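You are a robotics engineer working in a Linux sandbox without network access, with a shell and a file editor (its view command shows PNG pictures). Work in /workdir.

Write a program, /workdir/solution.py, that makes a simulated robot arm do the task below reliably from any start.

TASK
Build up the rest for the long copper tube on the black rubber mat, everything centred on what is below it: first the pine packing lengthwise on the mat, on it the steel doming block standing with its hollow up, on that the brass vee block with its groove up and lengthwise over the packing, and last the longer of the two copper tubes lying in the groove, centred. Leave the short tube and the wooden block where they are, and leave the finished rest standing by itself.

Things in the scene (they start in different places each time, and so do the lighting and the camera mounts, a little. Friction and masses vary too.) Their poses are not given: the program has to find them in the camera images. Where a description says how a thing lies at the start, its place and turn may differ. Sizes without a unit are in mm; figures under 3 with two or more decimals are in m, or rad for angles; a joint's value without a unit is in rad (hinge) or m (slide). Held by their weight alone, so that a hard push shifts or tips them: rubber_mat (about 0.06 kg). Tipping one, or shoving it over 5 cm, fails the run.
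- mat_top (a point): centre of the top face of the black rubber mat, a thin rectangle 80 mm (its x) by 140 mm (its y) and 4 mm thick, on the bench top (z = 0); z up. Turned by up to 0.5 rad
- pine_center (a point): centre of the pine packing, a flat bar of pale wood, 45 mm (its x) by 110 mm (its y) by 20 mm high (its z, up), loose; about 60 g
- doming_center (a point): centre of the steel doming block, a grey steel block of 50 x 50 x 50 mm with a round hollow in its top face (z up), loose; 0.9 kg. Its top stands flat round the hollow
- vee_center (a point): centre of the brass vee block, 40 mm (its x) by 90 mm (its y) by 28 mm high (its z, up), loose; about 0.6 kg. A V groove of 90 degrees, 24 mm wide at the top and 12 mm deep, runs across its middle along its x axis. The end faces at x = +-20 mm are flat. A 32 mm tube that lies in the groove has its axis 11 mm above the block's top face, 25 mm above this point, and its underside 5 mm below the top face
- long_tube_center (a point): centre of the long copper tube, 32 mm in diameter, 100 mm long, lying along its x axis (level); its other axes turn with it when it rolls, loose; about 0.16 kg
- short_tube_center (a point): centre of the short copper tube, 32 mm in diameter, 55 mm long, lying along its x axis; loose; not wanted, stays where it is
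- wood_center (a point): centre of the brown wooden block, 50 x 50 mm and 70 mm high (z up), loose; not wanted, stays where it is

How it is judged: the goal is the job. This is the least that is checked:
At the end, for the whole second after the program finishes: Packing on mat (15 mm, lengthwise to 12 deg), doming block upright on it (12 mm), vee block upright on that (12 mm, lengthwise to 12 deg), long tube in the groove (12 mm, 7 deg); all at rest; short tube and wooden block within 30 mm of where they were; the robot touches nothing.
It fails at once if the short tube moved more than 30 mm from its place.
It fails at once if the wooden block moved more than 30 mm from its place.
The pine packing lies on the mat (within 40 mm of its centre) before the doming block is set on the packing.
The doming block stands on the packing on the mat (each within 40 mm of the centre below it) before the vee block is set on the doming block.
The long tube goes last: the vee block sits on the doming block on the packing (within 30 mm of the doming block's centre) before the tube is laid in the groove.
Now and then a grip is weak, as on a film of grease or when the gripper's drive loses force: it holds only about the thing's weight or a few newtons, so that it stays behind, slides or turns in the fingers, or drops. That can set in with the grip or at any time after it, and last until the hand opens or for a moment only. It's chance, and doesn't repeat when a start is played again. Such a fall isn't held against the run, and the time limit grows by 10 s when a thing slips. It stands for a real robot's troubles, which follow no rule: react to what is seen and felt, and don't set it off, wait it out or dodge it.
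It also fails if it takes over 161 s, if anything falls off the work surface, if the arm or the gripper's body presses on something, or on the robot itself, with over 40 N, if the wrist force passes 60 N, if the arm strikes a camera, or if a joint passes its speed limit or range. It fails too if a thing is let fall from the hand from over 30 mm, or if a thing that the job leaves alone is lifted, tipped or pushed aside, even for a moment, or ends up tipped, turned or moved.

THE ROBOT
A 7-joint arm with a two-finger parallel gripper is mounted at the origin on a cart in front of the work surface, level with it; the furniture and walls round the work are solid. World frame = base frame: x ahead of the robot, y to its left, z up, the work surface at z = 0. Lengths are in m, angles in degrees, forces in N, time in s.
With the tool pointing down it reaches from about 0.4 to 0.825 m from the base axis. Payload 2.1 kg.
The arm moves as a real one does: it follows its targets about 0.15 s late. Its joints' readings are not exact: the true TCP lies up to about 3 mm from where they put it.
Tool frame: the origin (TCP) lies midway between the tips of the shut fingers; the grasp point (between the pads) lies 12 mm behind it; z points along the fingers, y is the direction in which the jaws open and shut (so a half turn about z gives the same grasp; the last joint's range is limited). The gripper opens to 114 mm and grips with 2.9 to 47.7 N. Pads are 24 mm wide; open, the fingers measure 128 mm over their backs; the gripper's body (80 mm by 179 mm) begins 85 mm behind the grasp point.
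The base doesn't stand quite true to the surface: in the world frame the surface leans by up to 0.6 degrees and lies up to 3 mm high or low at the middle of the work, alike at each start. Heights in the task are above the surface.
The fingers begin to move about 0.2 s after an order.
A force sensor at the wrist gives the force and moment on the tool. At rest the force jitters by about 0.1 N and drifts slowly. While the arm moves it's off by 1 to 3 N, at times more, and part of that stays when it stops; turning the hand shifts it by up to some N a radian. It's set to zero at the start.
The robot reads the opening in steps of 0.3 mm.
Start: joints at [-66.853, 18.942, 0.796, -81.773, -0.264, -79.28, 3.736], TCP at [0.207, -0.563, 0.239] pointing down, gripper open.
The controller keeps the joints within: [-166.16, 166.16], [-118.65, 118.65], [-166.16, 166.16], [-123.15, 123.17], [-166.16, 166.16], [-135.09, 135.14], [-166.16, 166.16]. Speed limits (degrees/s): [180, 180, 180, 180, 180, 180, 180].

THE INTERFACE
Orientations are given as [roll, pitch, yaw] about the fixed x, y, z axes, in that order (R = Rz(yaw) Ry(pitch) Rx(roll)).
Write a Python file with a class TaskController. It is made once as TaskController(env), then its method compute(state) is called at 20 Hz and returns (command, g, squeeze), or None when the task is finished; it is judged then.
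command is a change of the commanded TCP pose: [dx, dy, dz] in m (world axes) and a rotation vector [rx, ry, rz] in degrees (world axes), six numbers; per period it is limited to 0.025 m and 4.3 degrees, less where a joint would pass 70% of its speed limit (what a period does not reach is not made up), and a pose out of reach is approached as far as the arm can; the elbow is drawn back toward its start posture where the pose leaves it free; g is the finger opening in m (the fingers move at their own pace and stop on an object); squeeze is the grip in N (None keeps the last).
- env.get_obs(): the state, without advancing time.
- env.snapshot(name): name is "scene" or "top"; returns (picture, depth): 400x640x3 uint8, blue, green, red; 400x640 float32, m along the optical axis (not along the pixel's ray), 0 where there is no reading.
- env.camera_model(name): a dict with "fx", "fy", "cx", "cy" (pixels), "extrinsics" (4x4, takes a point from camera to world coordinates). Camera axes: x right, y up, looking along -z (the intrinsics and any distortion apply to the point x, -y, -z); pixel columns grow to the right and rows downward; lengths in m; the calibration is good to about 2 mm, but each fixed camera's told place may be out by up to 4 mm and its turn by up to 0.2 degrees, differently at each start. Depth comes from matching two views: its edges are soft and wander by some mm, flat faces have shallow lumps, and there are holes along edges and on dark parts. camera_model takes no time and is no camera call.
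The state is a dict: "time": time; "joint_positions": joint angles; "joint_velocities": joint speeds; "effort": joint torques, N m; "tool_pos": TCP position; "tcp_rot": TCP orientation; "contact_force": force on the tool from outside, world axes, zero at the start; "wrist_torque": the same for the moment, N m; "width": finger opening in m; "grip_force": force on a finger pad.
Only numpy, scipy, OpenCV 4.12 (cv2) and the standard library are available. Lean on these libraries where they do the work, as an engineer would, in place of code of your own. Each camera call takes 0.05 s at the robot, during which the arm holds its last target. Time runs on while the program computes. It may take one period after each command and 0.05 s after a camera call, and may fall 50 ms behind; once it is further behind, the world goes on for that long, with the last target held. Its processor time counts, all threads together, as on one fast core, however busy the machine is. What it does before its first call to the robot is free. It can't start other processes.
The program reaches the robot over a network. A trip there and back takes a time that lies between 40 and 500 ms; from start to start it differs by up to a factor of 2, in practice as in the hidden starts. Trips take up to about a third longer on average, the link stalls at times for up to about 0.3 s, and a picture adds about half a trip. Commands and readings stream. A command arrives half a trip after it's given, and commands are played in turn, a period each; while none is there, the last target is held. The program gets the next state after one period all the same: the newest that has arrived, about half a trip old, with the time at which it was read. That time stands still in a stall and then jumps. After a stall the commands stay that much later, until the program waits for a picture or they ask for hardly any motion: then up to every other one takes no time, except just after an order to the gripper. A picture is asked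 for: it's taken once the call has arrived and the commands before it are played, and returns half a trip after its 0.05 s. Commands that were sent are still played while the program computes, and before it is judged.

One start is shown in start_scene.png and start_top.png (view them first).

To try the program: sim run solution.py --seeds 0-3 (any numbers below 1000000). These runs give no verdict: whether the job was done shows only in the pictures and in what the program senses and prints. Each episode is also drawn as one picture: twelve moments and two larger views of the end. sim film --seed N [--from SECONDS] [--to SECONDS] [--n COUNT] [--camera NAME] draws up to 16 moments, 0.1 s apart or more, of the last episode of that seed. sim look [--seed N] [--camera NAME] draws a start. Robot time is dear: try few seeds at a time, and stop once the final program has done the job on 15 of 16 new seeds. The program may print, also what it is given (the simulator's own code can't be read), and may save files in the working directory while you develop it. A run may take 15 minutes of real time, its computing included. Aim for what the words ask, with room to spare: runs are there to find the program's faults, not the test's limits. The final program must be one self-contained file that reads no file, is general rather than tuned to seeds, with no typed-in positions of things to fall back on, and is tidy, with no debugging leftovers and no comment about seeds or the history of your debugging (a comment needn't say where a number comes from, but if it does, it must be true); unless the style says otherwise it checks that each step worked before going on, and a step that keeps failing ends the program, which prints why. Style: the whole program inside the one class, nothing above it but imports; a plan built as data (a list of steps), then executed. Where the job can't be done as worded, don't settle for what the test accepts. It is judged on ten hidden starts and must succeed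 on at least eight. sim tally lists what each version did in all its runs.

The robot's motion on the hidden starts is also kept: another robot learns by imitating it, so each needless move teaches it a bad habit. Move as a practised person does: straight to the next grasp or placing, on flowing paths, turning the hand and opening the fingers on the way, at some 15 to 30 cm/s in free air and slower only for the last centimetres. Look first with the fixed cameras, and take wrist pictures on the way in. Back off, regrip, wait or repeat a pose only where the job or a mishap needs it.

View /workdir/start_scene.png

View /workdir/start_top.png

```bash
cd /workdir; ls -la; sim --help; sim run --help; sim look --help; sim film --help; nproc; python3 -V
```

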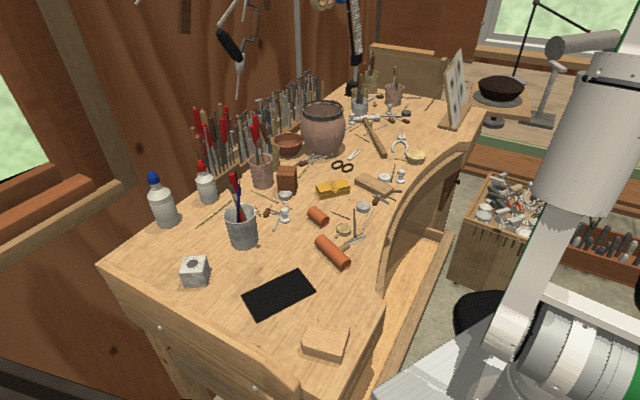

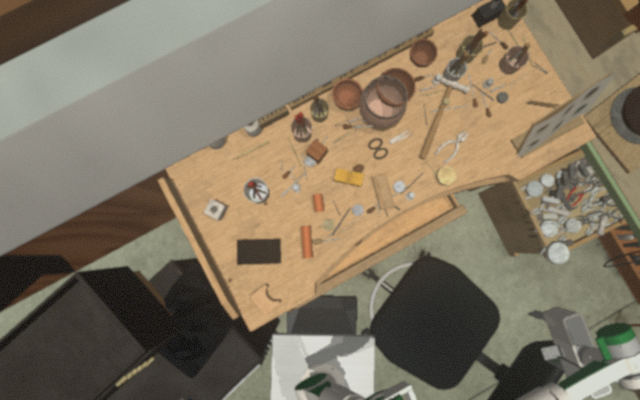

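```text
total 872
drwxr-xr-x  3 agent agent   4096 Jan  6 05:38 .
drwxr-xr-x 23 root  root    4096 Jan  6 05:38 ..
drwxr-xr-x  2 agent agent   4096 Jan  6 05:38 pics
-rw-r--r--  1 agent agent 458446 Jan  1  1970 start_scene.png
-rw-r--r--  1 agent agent 417891 Jan  1  1970 start_top.png
usage: sim [-h] {run,look,film,tally} ...

positional arguments:
  {run,look,film,tally}

options:
  -h, --help            show this help message and exit
usage: sim run [-h] [--seeds SEEDS] [--film] program

positional arguments:
  program

options:
  -h, --help     show this help message and exit
  --seeds SEEDS
  --film
usage: sim look [-h] [--seed SEED] [--camera CAMERA]

options:
  -h, --help       show this help message and exit
  --seed SEED
  --camera CAMERA
usage: sim film [-h] [--seed SEED] [--from START] [--to STOP] [--n N]
                [--camera CAMERA]

options:
  -h, --help       show this help message and exit
  --seed SEED
  --from START
  --to STOP
  --n N
  --camera CAMERA
4
Python 3.13.15
```

```bash
cd /workdir; mkdir -p data; cat > cap.py <<'E'
import numpy as np, pickle, time, os
class TaskController:
    def __init__(s, env):
        s.env=env
    def compute(s, st):
        d={'st':st}
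        for n in ('scene','top'):
            d[n]=[s.env.snapshot(n) for _ in range(2)]; d[n+'_m']=s.env.camera_model(n)
        i=len(os.listdir('/workdir/data'))
        pickle.dump(d,open('/workdir/data/c%02d.pkl'%i,'wb'))
        print(i,st,s.env.get_obs()['time'],d['scene_m'],d['top_m'])
        return None
E
sim run cap.py --seeds 0; ls data pics; sim look --seed 1; sim tally; python3 -c "import matplotlib, cv2, scipy"
```

```text
seed 0: ran (2.68 s)
  peaks (forces smoothed over 0.04 s; joint_speed as a share of its limit): {'wrist_N': 0.54, 'joint_speed': 0.01}
  printed:
    0 {'time': 0.0, 'joint_positions': array([-6.67612525e+01,  1.89418684e+01,  1.00771280e+00, -8.20172453e+01,
            1.52207679e-02, -7.92768344e+01,  3.81129783e+00]), 'joint_velocities': array([-0.227828  , -0.07513456, -0.22730233, -0.04748611, -0.34401212,
            0.32755967, -0.17859849]), 'effort': array([ -0.25052552, -23.97656567,  -0.97650548,  10.0422761 ,
            -0.4245088 ,  -0.27512257,   0.06329731]), 'tool_pos': array([ 0.21098014, -0.55989899,  0.23637034]), 'tcp_rot': array([-179.67421652,    0.25545992,  -69.62086686]), 'contact_force': array([0., 0., 0.]), 'wrist_torque': array([-0.00361739, -0.00233986, -0.00544113]), 'grip_force': 0.0, 'width': 0.11366399999999999} 1.2833 {'fx': 366.4068199826008, 'fy': 366.4068199826008, 'cx': 318.7924294910753, 'cy': 202.39585037005364, 'extrinsics': array([[-0.49823545,  0.52506577, -0.68997636, -0.07455085],
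           [-0.86646889, -0.3304469 ,  0.37421451,  0.35226023],
           [-0.03151332,  0.78428999,  0.61959351,  0.62648605],
           [ 0.        ,  0.        ,  0.        ,  1.        ]])} {'fx': 433.9212057942681, 'fy': 433.9212057942681, 'cx': 324.12158105082483, 'cy': 198.19231419232432, 'extrinsics': array([[ 0.00407303,  0.99073908, -0.13571842,  0.41418591],
           [-0.99998625,  0.00358712, -0.00382466,  0.0331028 ],
           [-0.0033024 ,  0.13573213,  0.99074007,  1.36012556],
           [ 0.        ,  0.        ,  0.        ,  1.        ]])}
1 run
data:
c00.pkl

pics:
picture: /workdir/pics/look_1.png
version 1, cap.py: 1 runs, on seeds 0; peak wrist force 0 N, highest fall 0 mm, largest shift of a thing to be left alone 0 mm
The program as it stands hasn't run.
Traceback (most recent call last):
  File "<string>", line 1, in <module>
    import matplotlib, cv2, scipy
ModuleNotFoundError: No module named 'matplotlib'
```

```bash
cd /workdir; sim run cap.py --seeds 1-11 | grep -E "^seed"; ls data; cat > ortho.py <<'E'
import numpy as np, pickle, cv2, sys
def cloud(dep,m):
    v,u=np.mgrid[:400,:640]
    P=np.stack([(u-m['cx'])/m['fx']*dep,-(v-m['cy'])/m['fy']*dep,-dep],-1)
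    E=m['extrinsics']; return P@E[:3,:3].T+E[:3,3]
def proj(P,m):
    E=m['extrinsics']; Q=(P-E[:3,3])@E[:3,:3]
    return np.stack([m['cx']+m['fx']*Q[...,0]/-Q[...,2], m['cy']-m['fy']*Q[...,1]/-Q[...,2]],-1)
def load(i): return pickle.load(open('data/c%02d.pkl'%i,'rb'))
E
python3 - <<'E'
from ortho import *
rows=[]
for i in range(12):
    d=load(i); rows.append(cv2.resize(d['top'][0][0][110:340,150:450],None,fx=2,fy=2,interpolation=cv2.INTER_CUBIC))
cv2.imwrite('pics/a.png',np.vstack([np.hstack(rows[k*3:k*3+3]) for k in range(4)]))
rows=[]
for i in range(12):
    d=load(i); rows.append(cv2.resize(d['scene'][0][0][130:390,110:450],None,fx=1.8,fy=1.8,interpolation=cv2.INTER_CUBIC))
cv2.imwrite('pics/b.png',np.vstack([np.hstack(rows[k*3:k*3+3]) for k in range(4)]))
E
```

View /workdir/pics/a.png

View /workdir/pics/b.png

```text
seed 1: ran (2.68 s)
seed 2: ran (2.38 s)
seed 3: ran (2.55 s)
seed 4: ran (2.28 s)
seed 5: ran (2.61 s)
seed 6: ran (2.17 s)
seed 7: ran (2.33 s)
seed 8: ran (2.42 s)
seed 9: ran (2.66 s)
seed 10: ran (2.67 s)
seed 11: ran (2.58 s)
c00.pkl
c01.pkl
c02.pkl
c03.pkl
c04.pkl
c05.pkl
c06.pkl
c07.pkl
c08.pkl
c09.pkl
c10.pkl
c11.pkl
```

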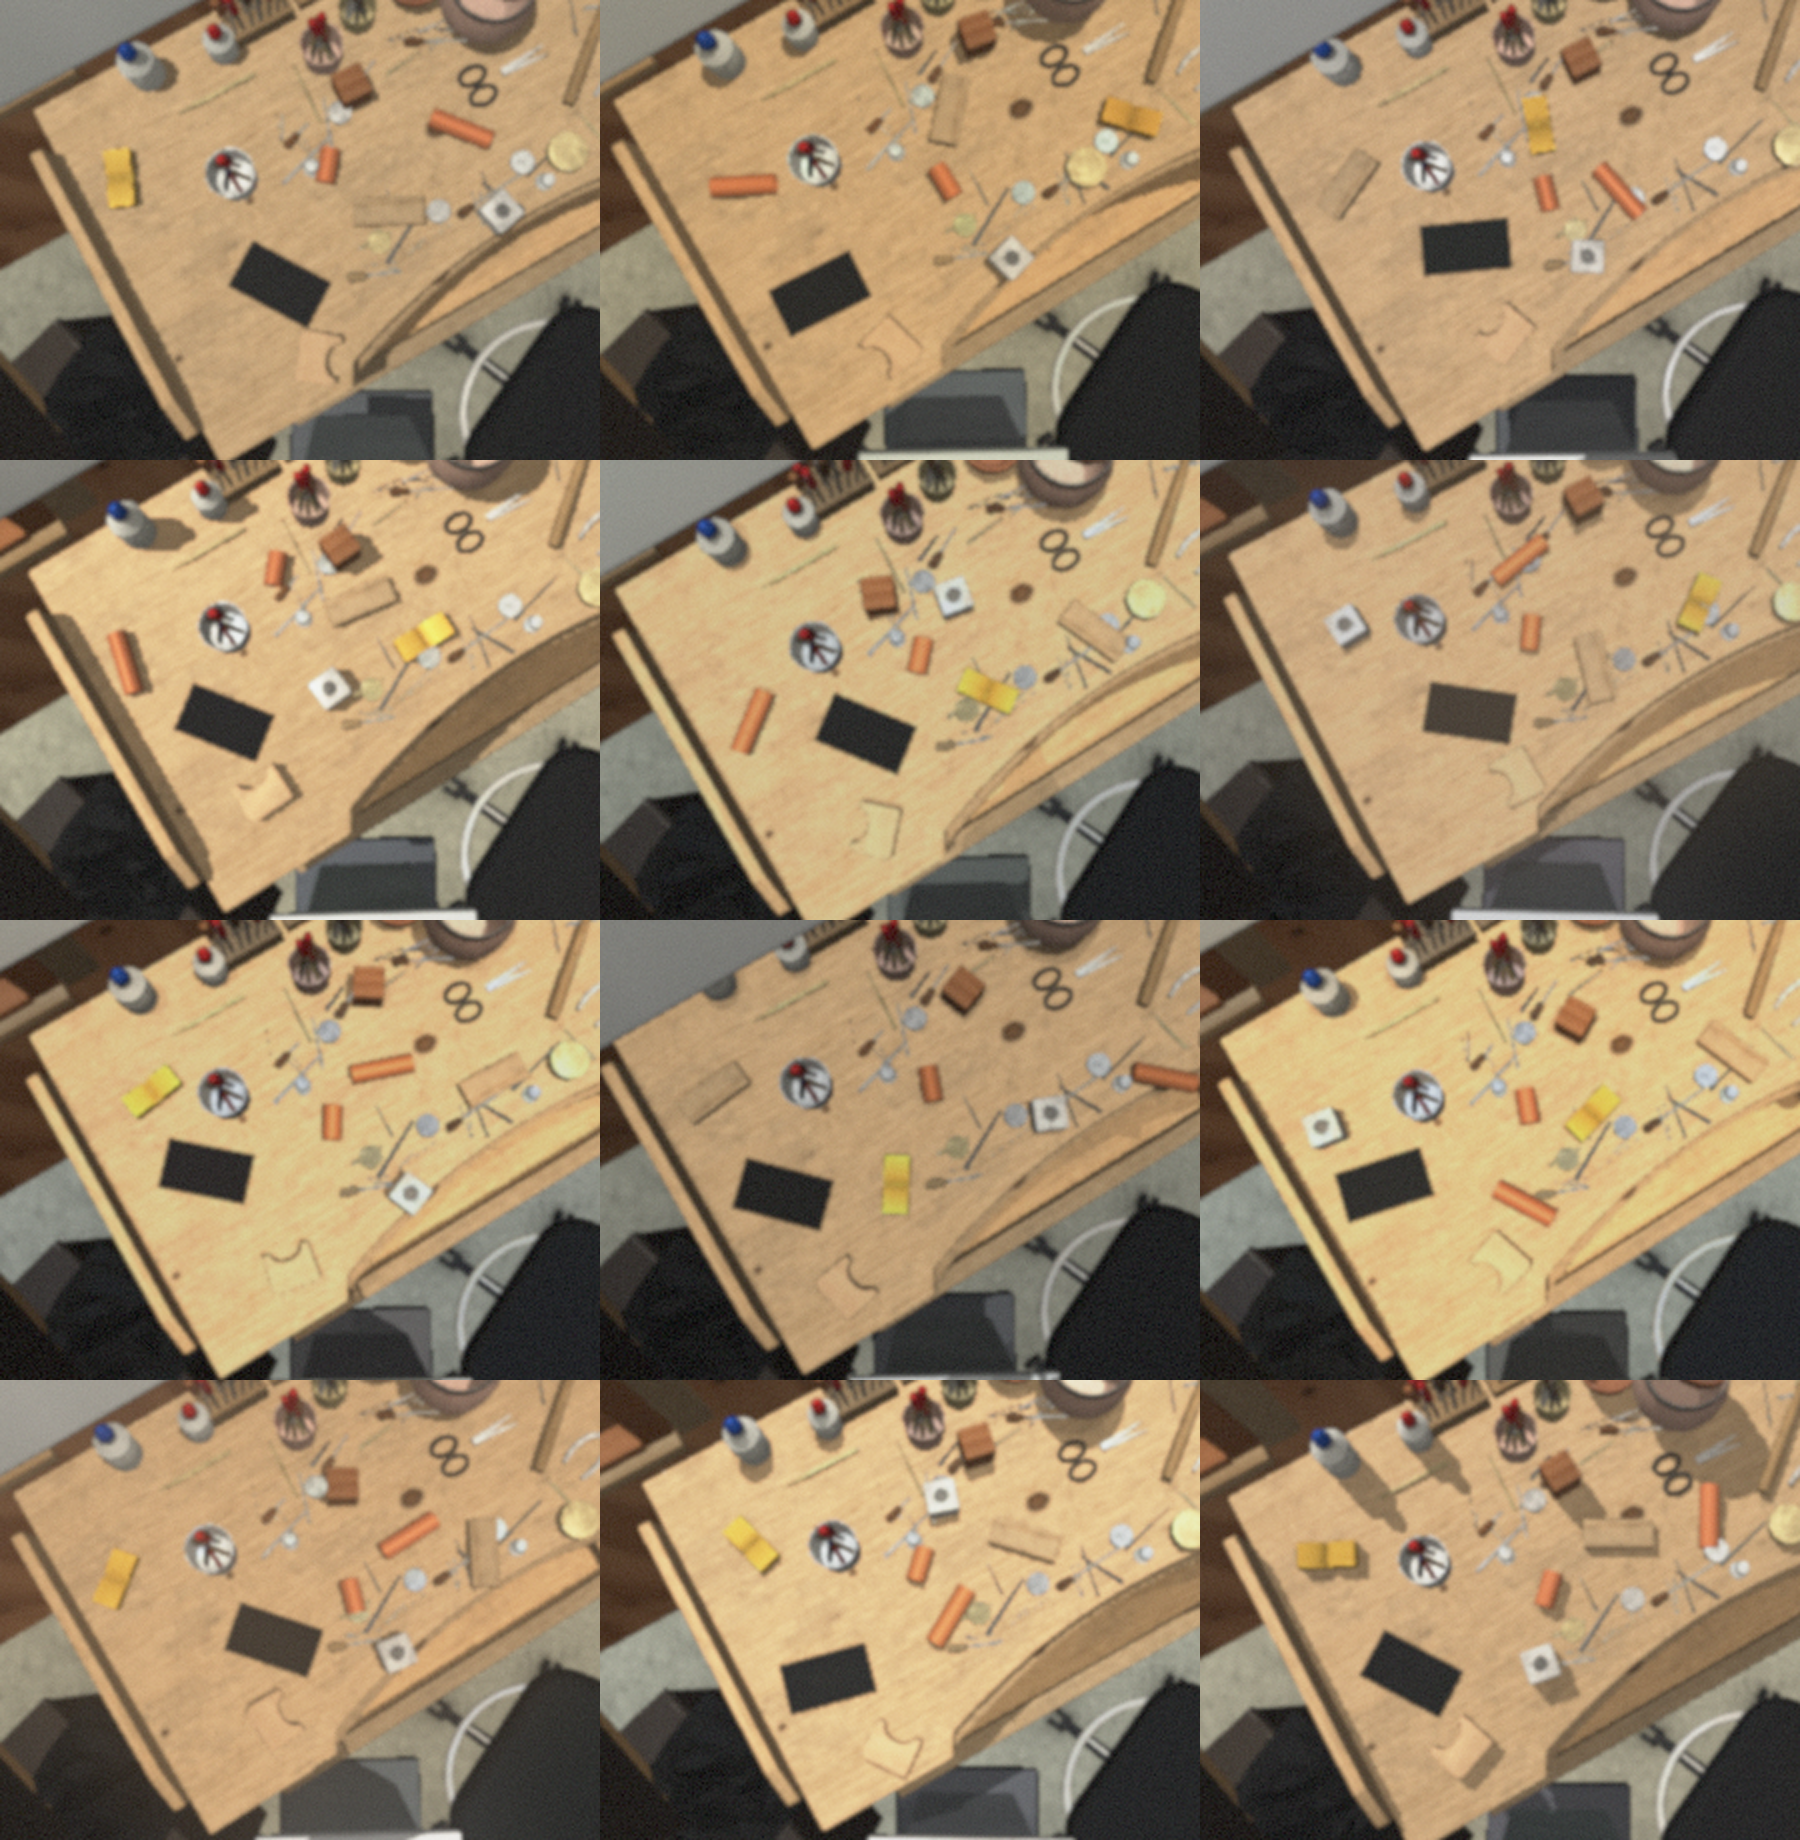

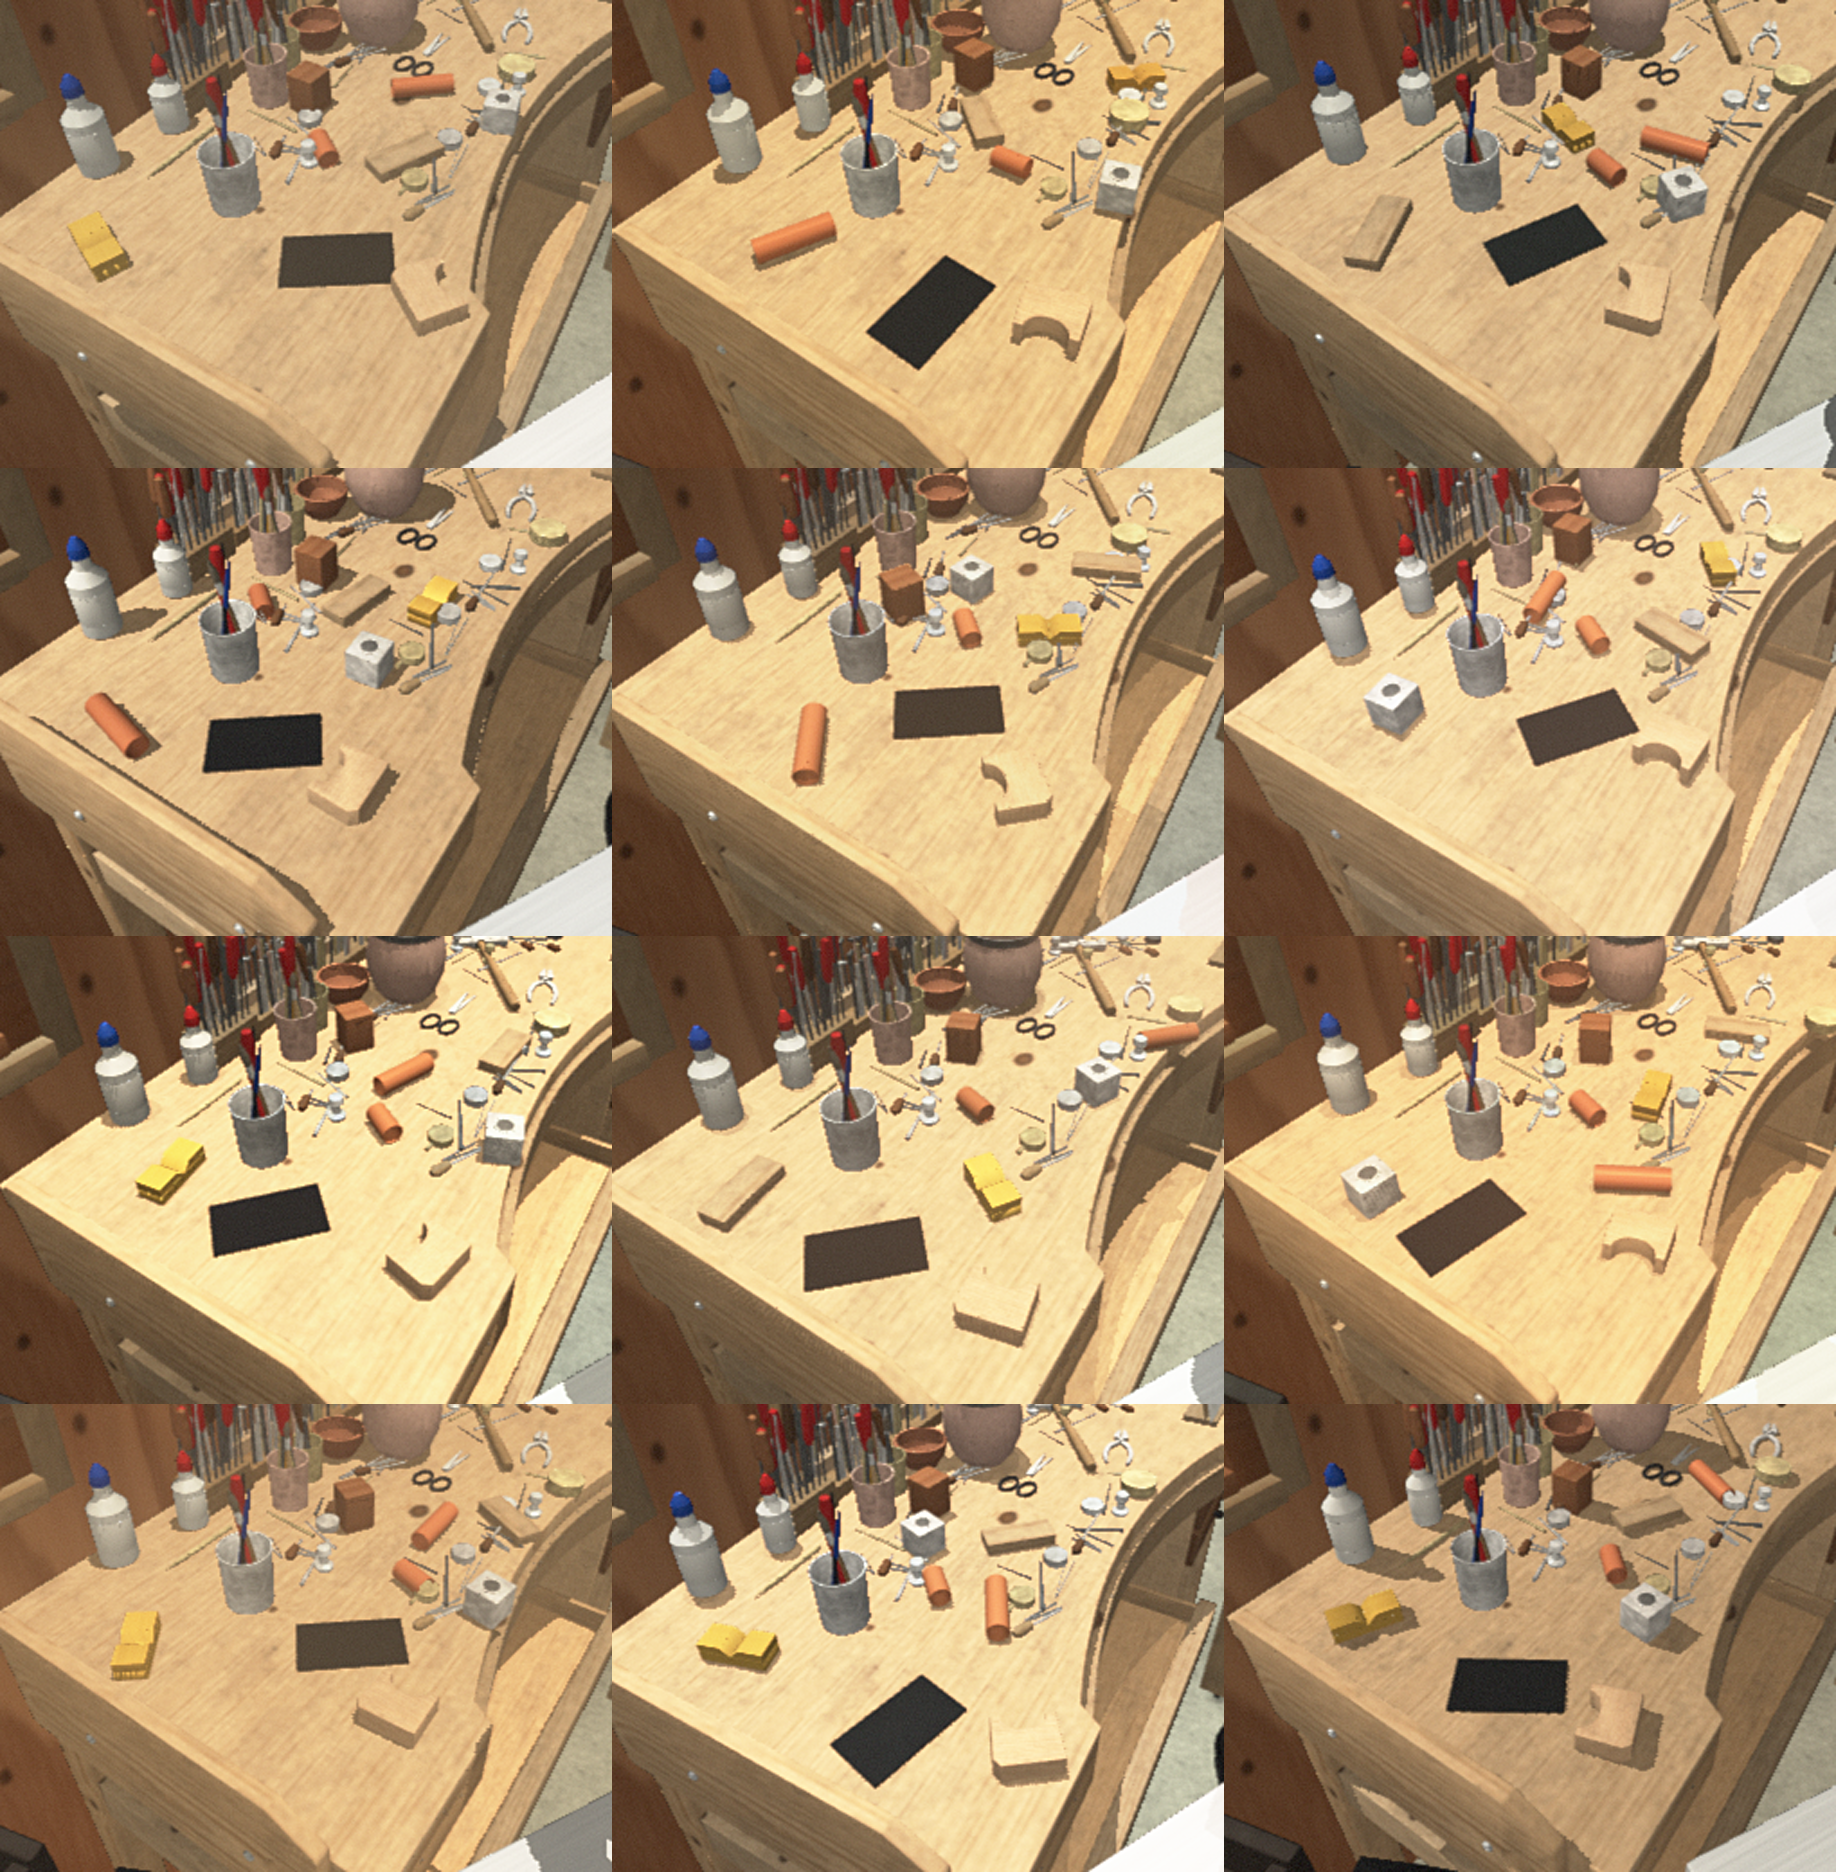

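```bash
cd /workdir; cat >> ortho.py <<'E'
X0,X1,Y0,Y1=0.2,1.0,-0.5,0.55
def hmap(dep,img,m,res=0.002):
    P=cloud(dep,m)[dep>0]; C=img[dep>0]
    n=int((X1-X0)/res),int((Y1-Y0)/res)
    H=np.full(n,-1.0,np.float32); I=np.zeros(n+(3,),np.uint8)
    o=np.argsort(P[:,2]); P=P[o];C=C[o]
    r=((X1-P[:,0])/res).astype(int); c=((Y1-P[:,1])/res).astype(int)
    k=(r>=0)&(r<n[0])&(c>=0)&(c<n[1])&(P[:,2]<.4)
    H[r[k],c[k]]=P[k,2]; I[r[k],c[k]]=C[k]
    return H,I
def col(H,lo=-.01,hi=.07):
    o=cv2.applyColorMap((np.clip((H-lo)/(hi-lo),0,1)*255).astype(np.uint8),cv2.COLORMAP_TURBO); o[H<-.5]=0; return o
E
python3 - <<'E'
from ortho import *
rows=[]
for i in (0,6,8):
    d=load(i); r=[]
    for n,sl,f in (('top',np.s_[100:340,150:470],2.5),('scene',np.s_[130:370,130:450],2.5)):
        dep=d[n][0][1]; Z=cloud(dep,d[n+'_m'])[...,2]; Z[dep==0]=-1
        r.append(cv2.resize(col(Z)[sl],None,fx=f,fy=f,interpolation=0))
        dd=d[n][1][1]; k=(dd>0)&(dep>0); print(n,np.median(np.abs(dd-dep)[sl][k[sl]]), np.std(d[n][0][0].astype(float)-d[n][1][0]))
    rows.append(np.hstack(r))
cv2.imwrite('pics/a.png',np.vstack(rows))
for i in range(12):
    d=load(i); print(d['scene_m']['extrinsics'][:3,3].round(3),d['top_m']['extrinsics'][:3,3].round(3),d['top_m'].keys(), d['st']['tool_pos'].round(3))
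E
```

View /workdir/pics/a.png

View /workdir/pics/look_1.png

```text
top 0.0037190318 3.290336467112923
scene 0.0023375154 3.0971468885448132
top 0.00394392 3.5943181025944657
scene 0.0023866296 3.2401582222346406
top 0.0039280057 3.502462905290184
scene 0.0024414062 3.0412141847973206
[-0.075  0.352  0.626] [0.414 0.033 1.36 ] dict_keys(['fx', 'fy', 'cx', 'cy', 'extrinsics']) [ 0.211 -0.56   0.236]
[-0.059  0.37   0.631] [0.416 0.022 1.357] dict_keys(['fx', 'fy', 'cx', 'cy', 'extrinsics']) [ 0.211 -0.56   0.236]
[-0.07   0.361  0.641] [0.416 0.014 1.379] dict_keys(['fx', 'fy', 'cx', 'cy', 'extrinsics']) [ 0.211 -0.56   0.236]
[-0.079  0.35   0.637] [0.401 0.015 1.384] dict_keys(['fx', 'fy', 'cx', 'cy', 'extrinsics']) [ 0.211 -0.56   0.236]
[-0.063  0.373  0.651] [0.418 0.02  1.355] dict_keys(['fx', 'fy', 'cx', 'cy', 'extrinsics']) [ 0.211 -0.56   0.236]
[-0.058  0.378  0.652] [4.000e-01 1.000e-03 1.383e+00] dict_keys(['fx', 'fy', 'cx', 'cy', 'extrinsics']) [ 0.211 -0.56   0.236]
[-0.069  0.379  0.629] [0.392 0.021 1.384] dict_keys(['fx', 'fy', 'cx', 'cy', 'extrinsics']) [ 0.211 -0.56   0.236]
[-0.088  0.357  0.625] [0.418 0.032 1.353] dict_keys(['fx', 'fy', 'cx', 'cy', 'extrinsics']) [ 0.211 -0.56   0.236]
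[-0.091  0.37   0.648] [0.391 0.028 1.374] dict_keys(['fx', 'fy', 'cx', 'cy', 'extrinsics']) [ 0.211 -0.56   0.236]
[-0.088  0.372  0.626] [0.404 0.018 1.387] dict_keys(['fx', 'fy', 'cx', 'cy', 'extrinsics']) [ 0.211 -0.56   0.236]
[-0.077  0.383  0.628] [0.388 0.015 1.38 ] dict_keys(['fx', 'fy', 'cx', 'cy', 'extrinsics']) [ 0.211 -0.56   0.236]
[-0.087  0.375  0.649] [0.394 0.019 1.354] dict_keys(['fx', 'fy', 'cx', 'cy', 'extrinsics']) [ 0.211 -0.56   0.236]
```

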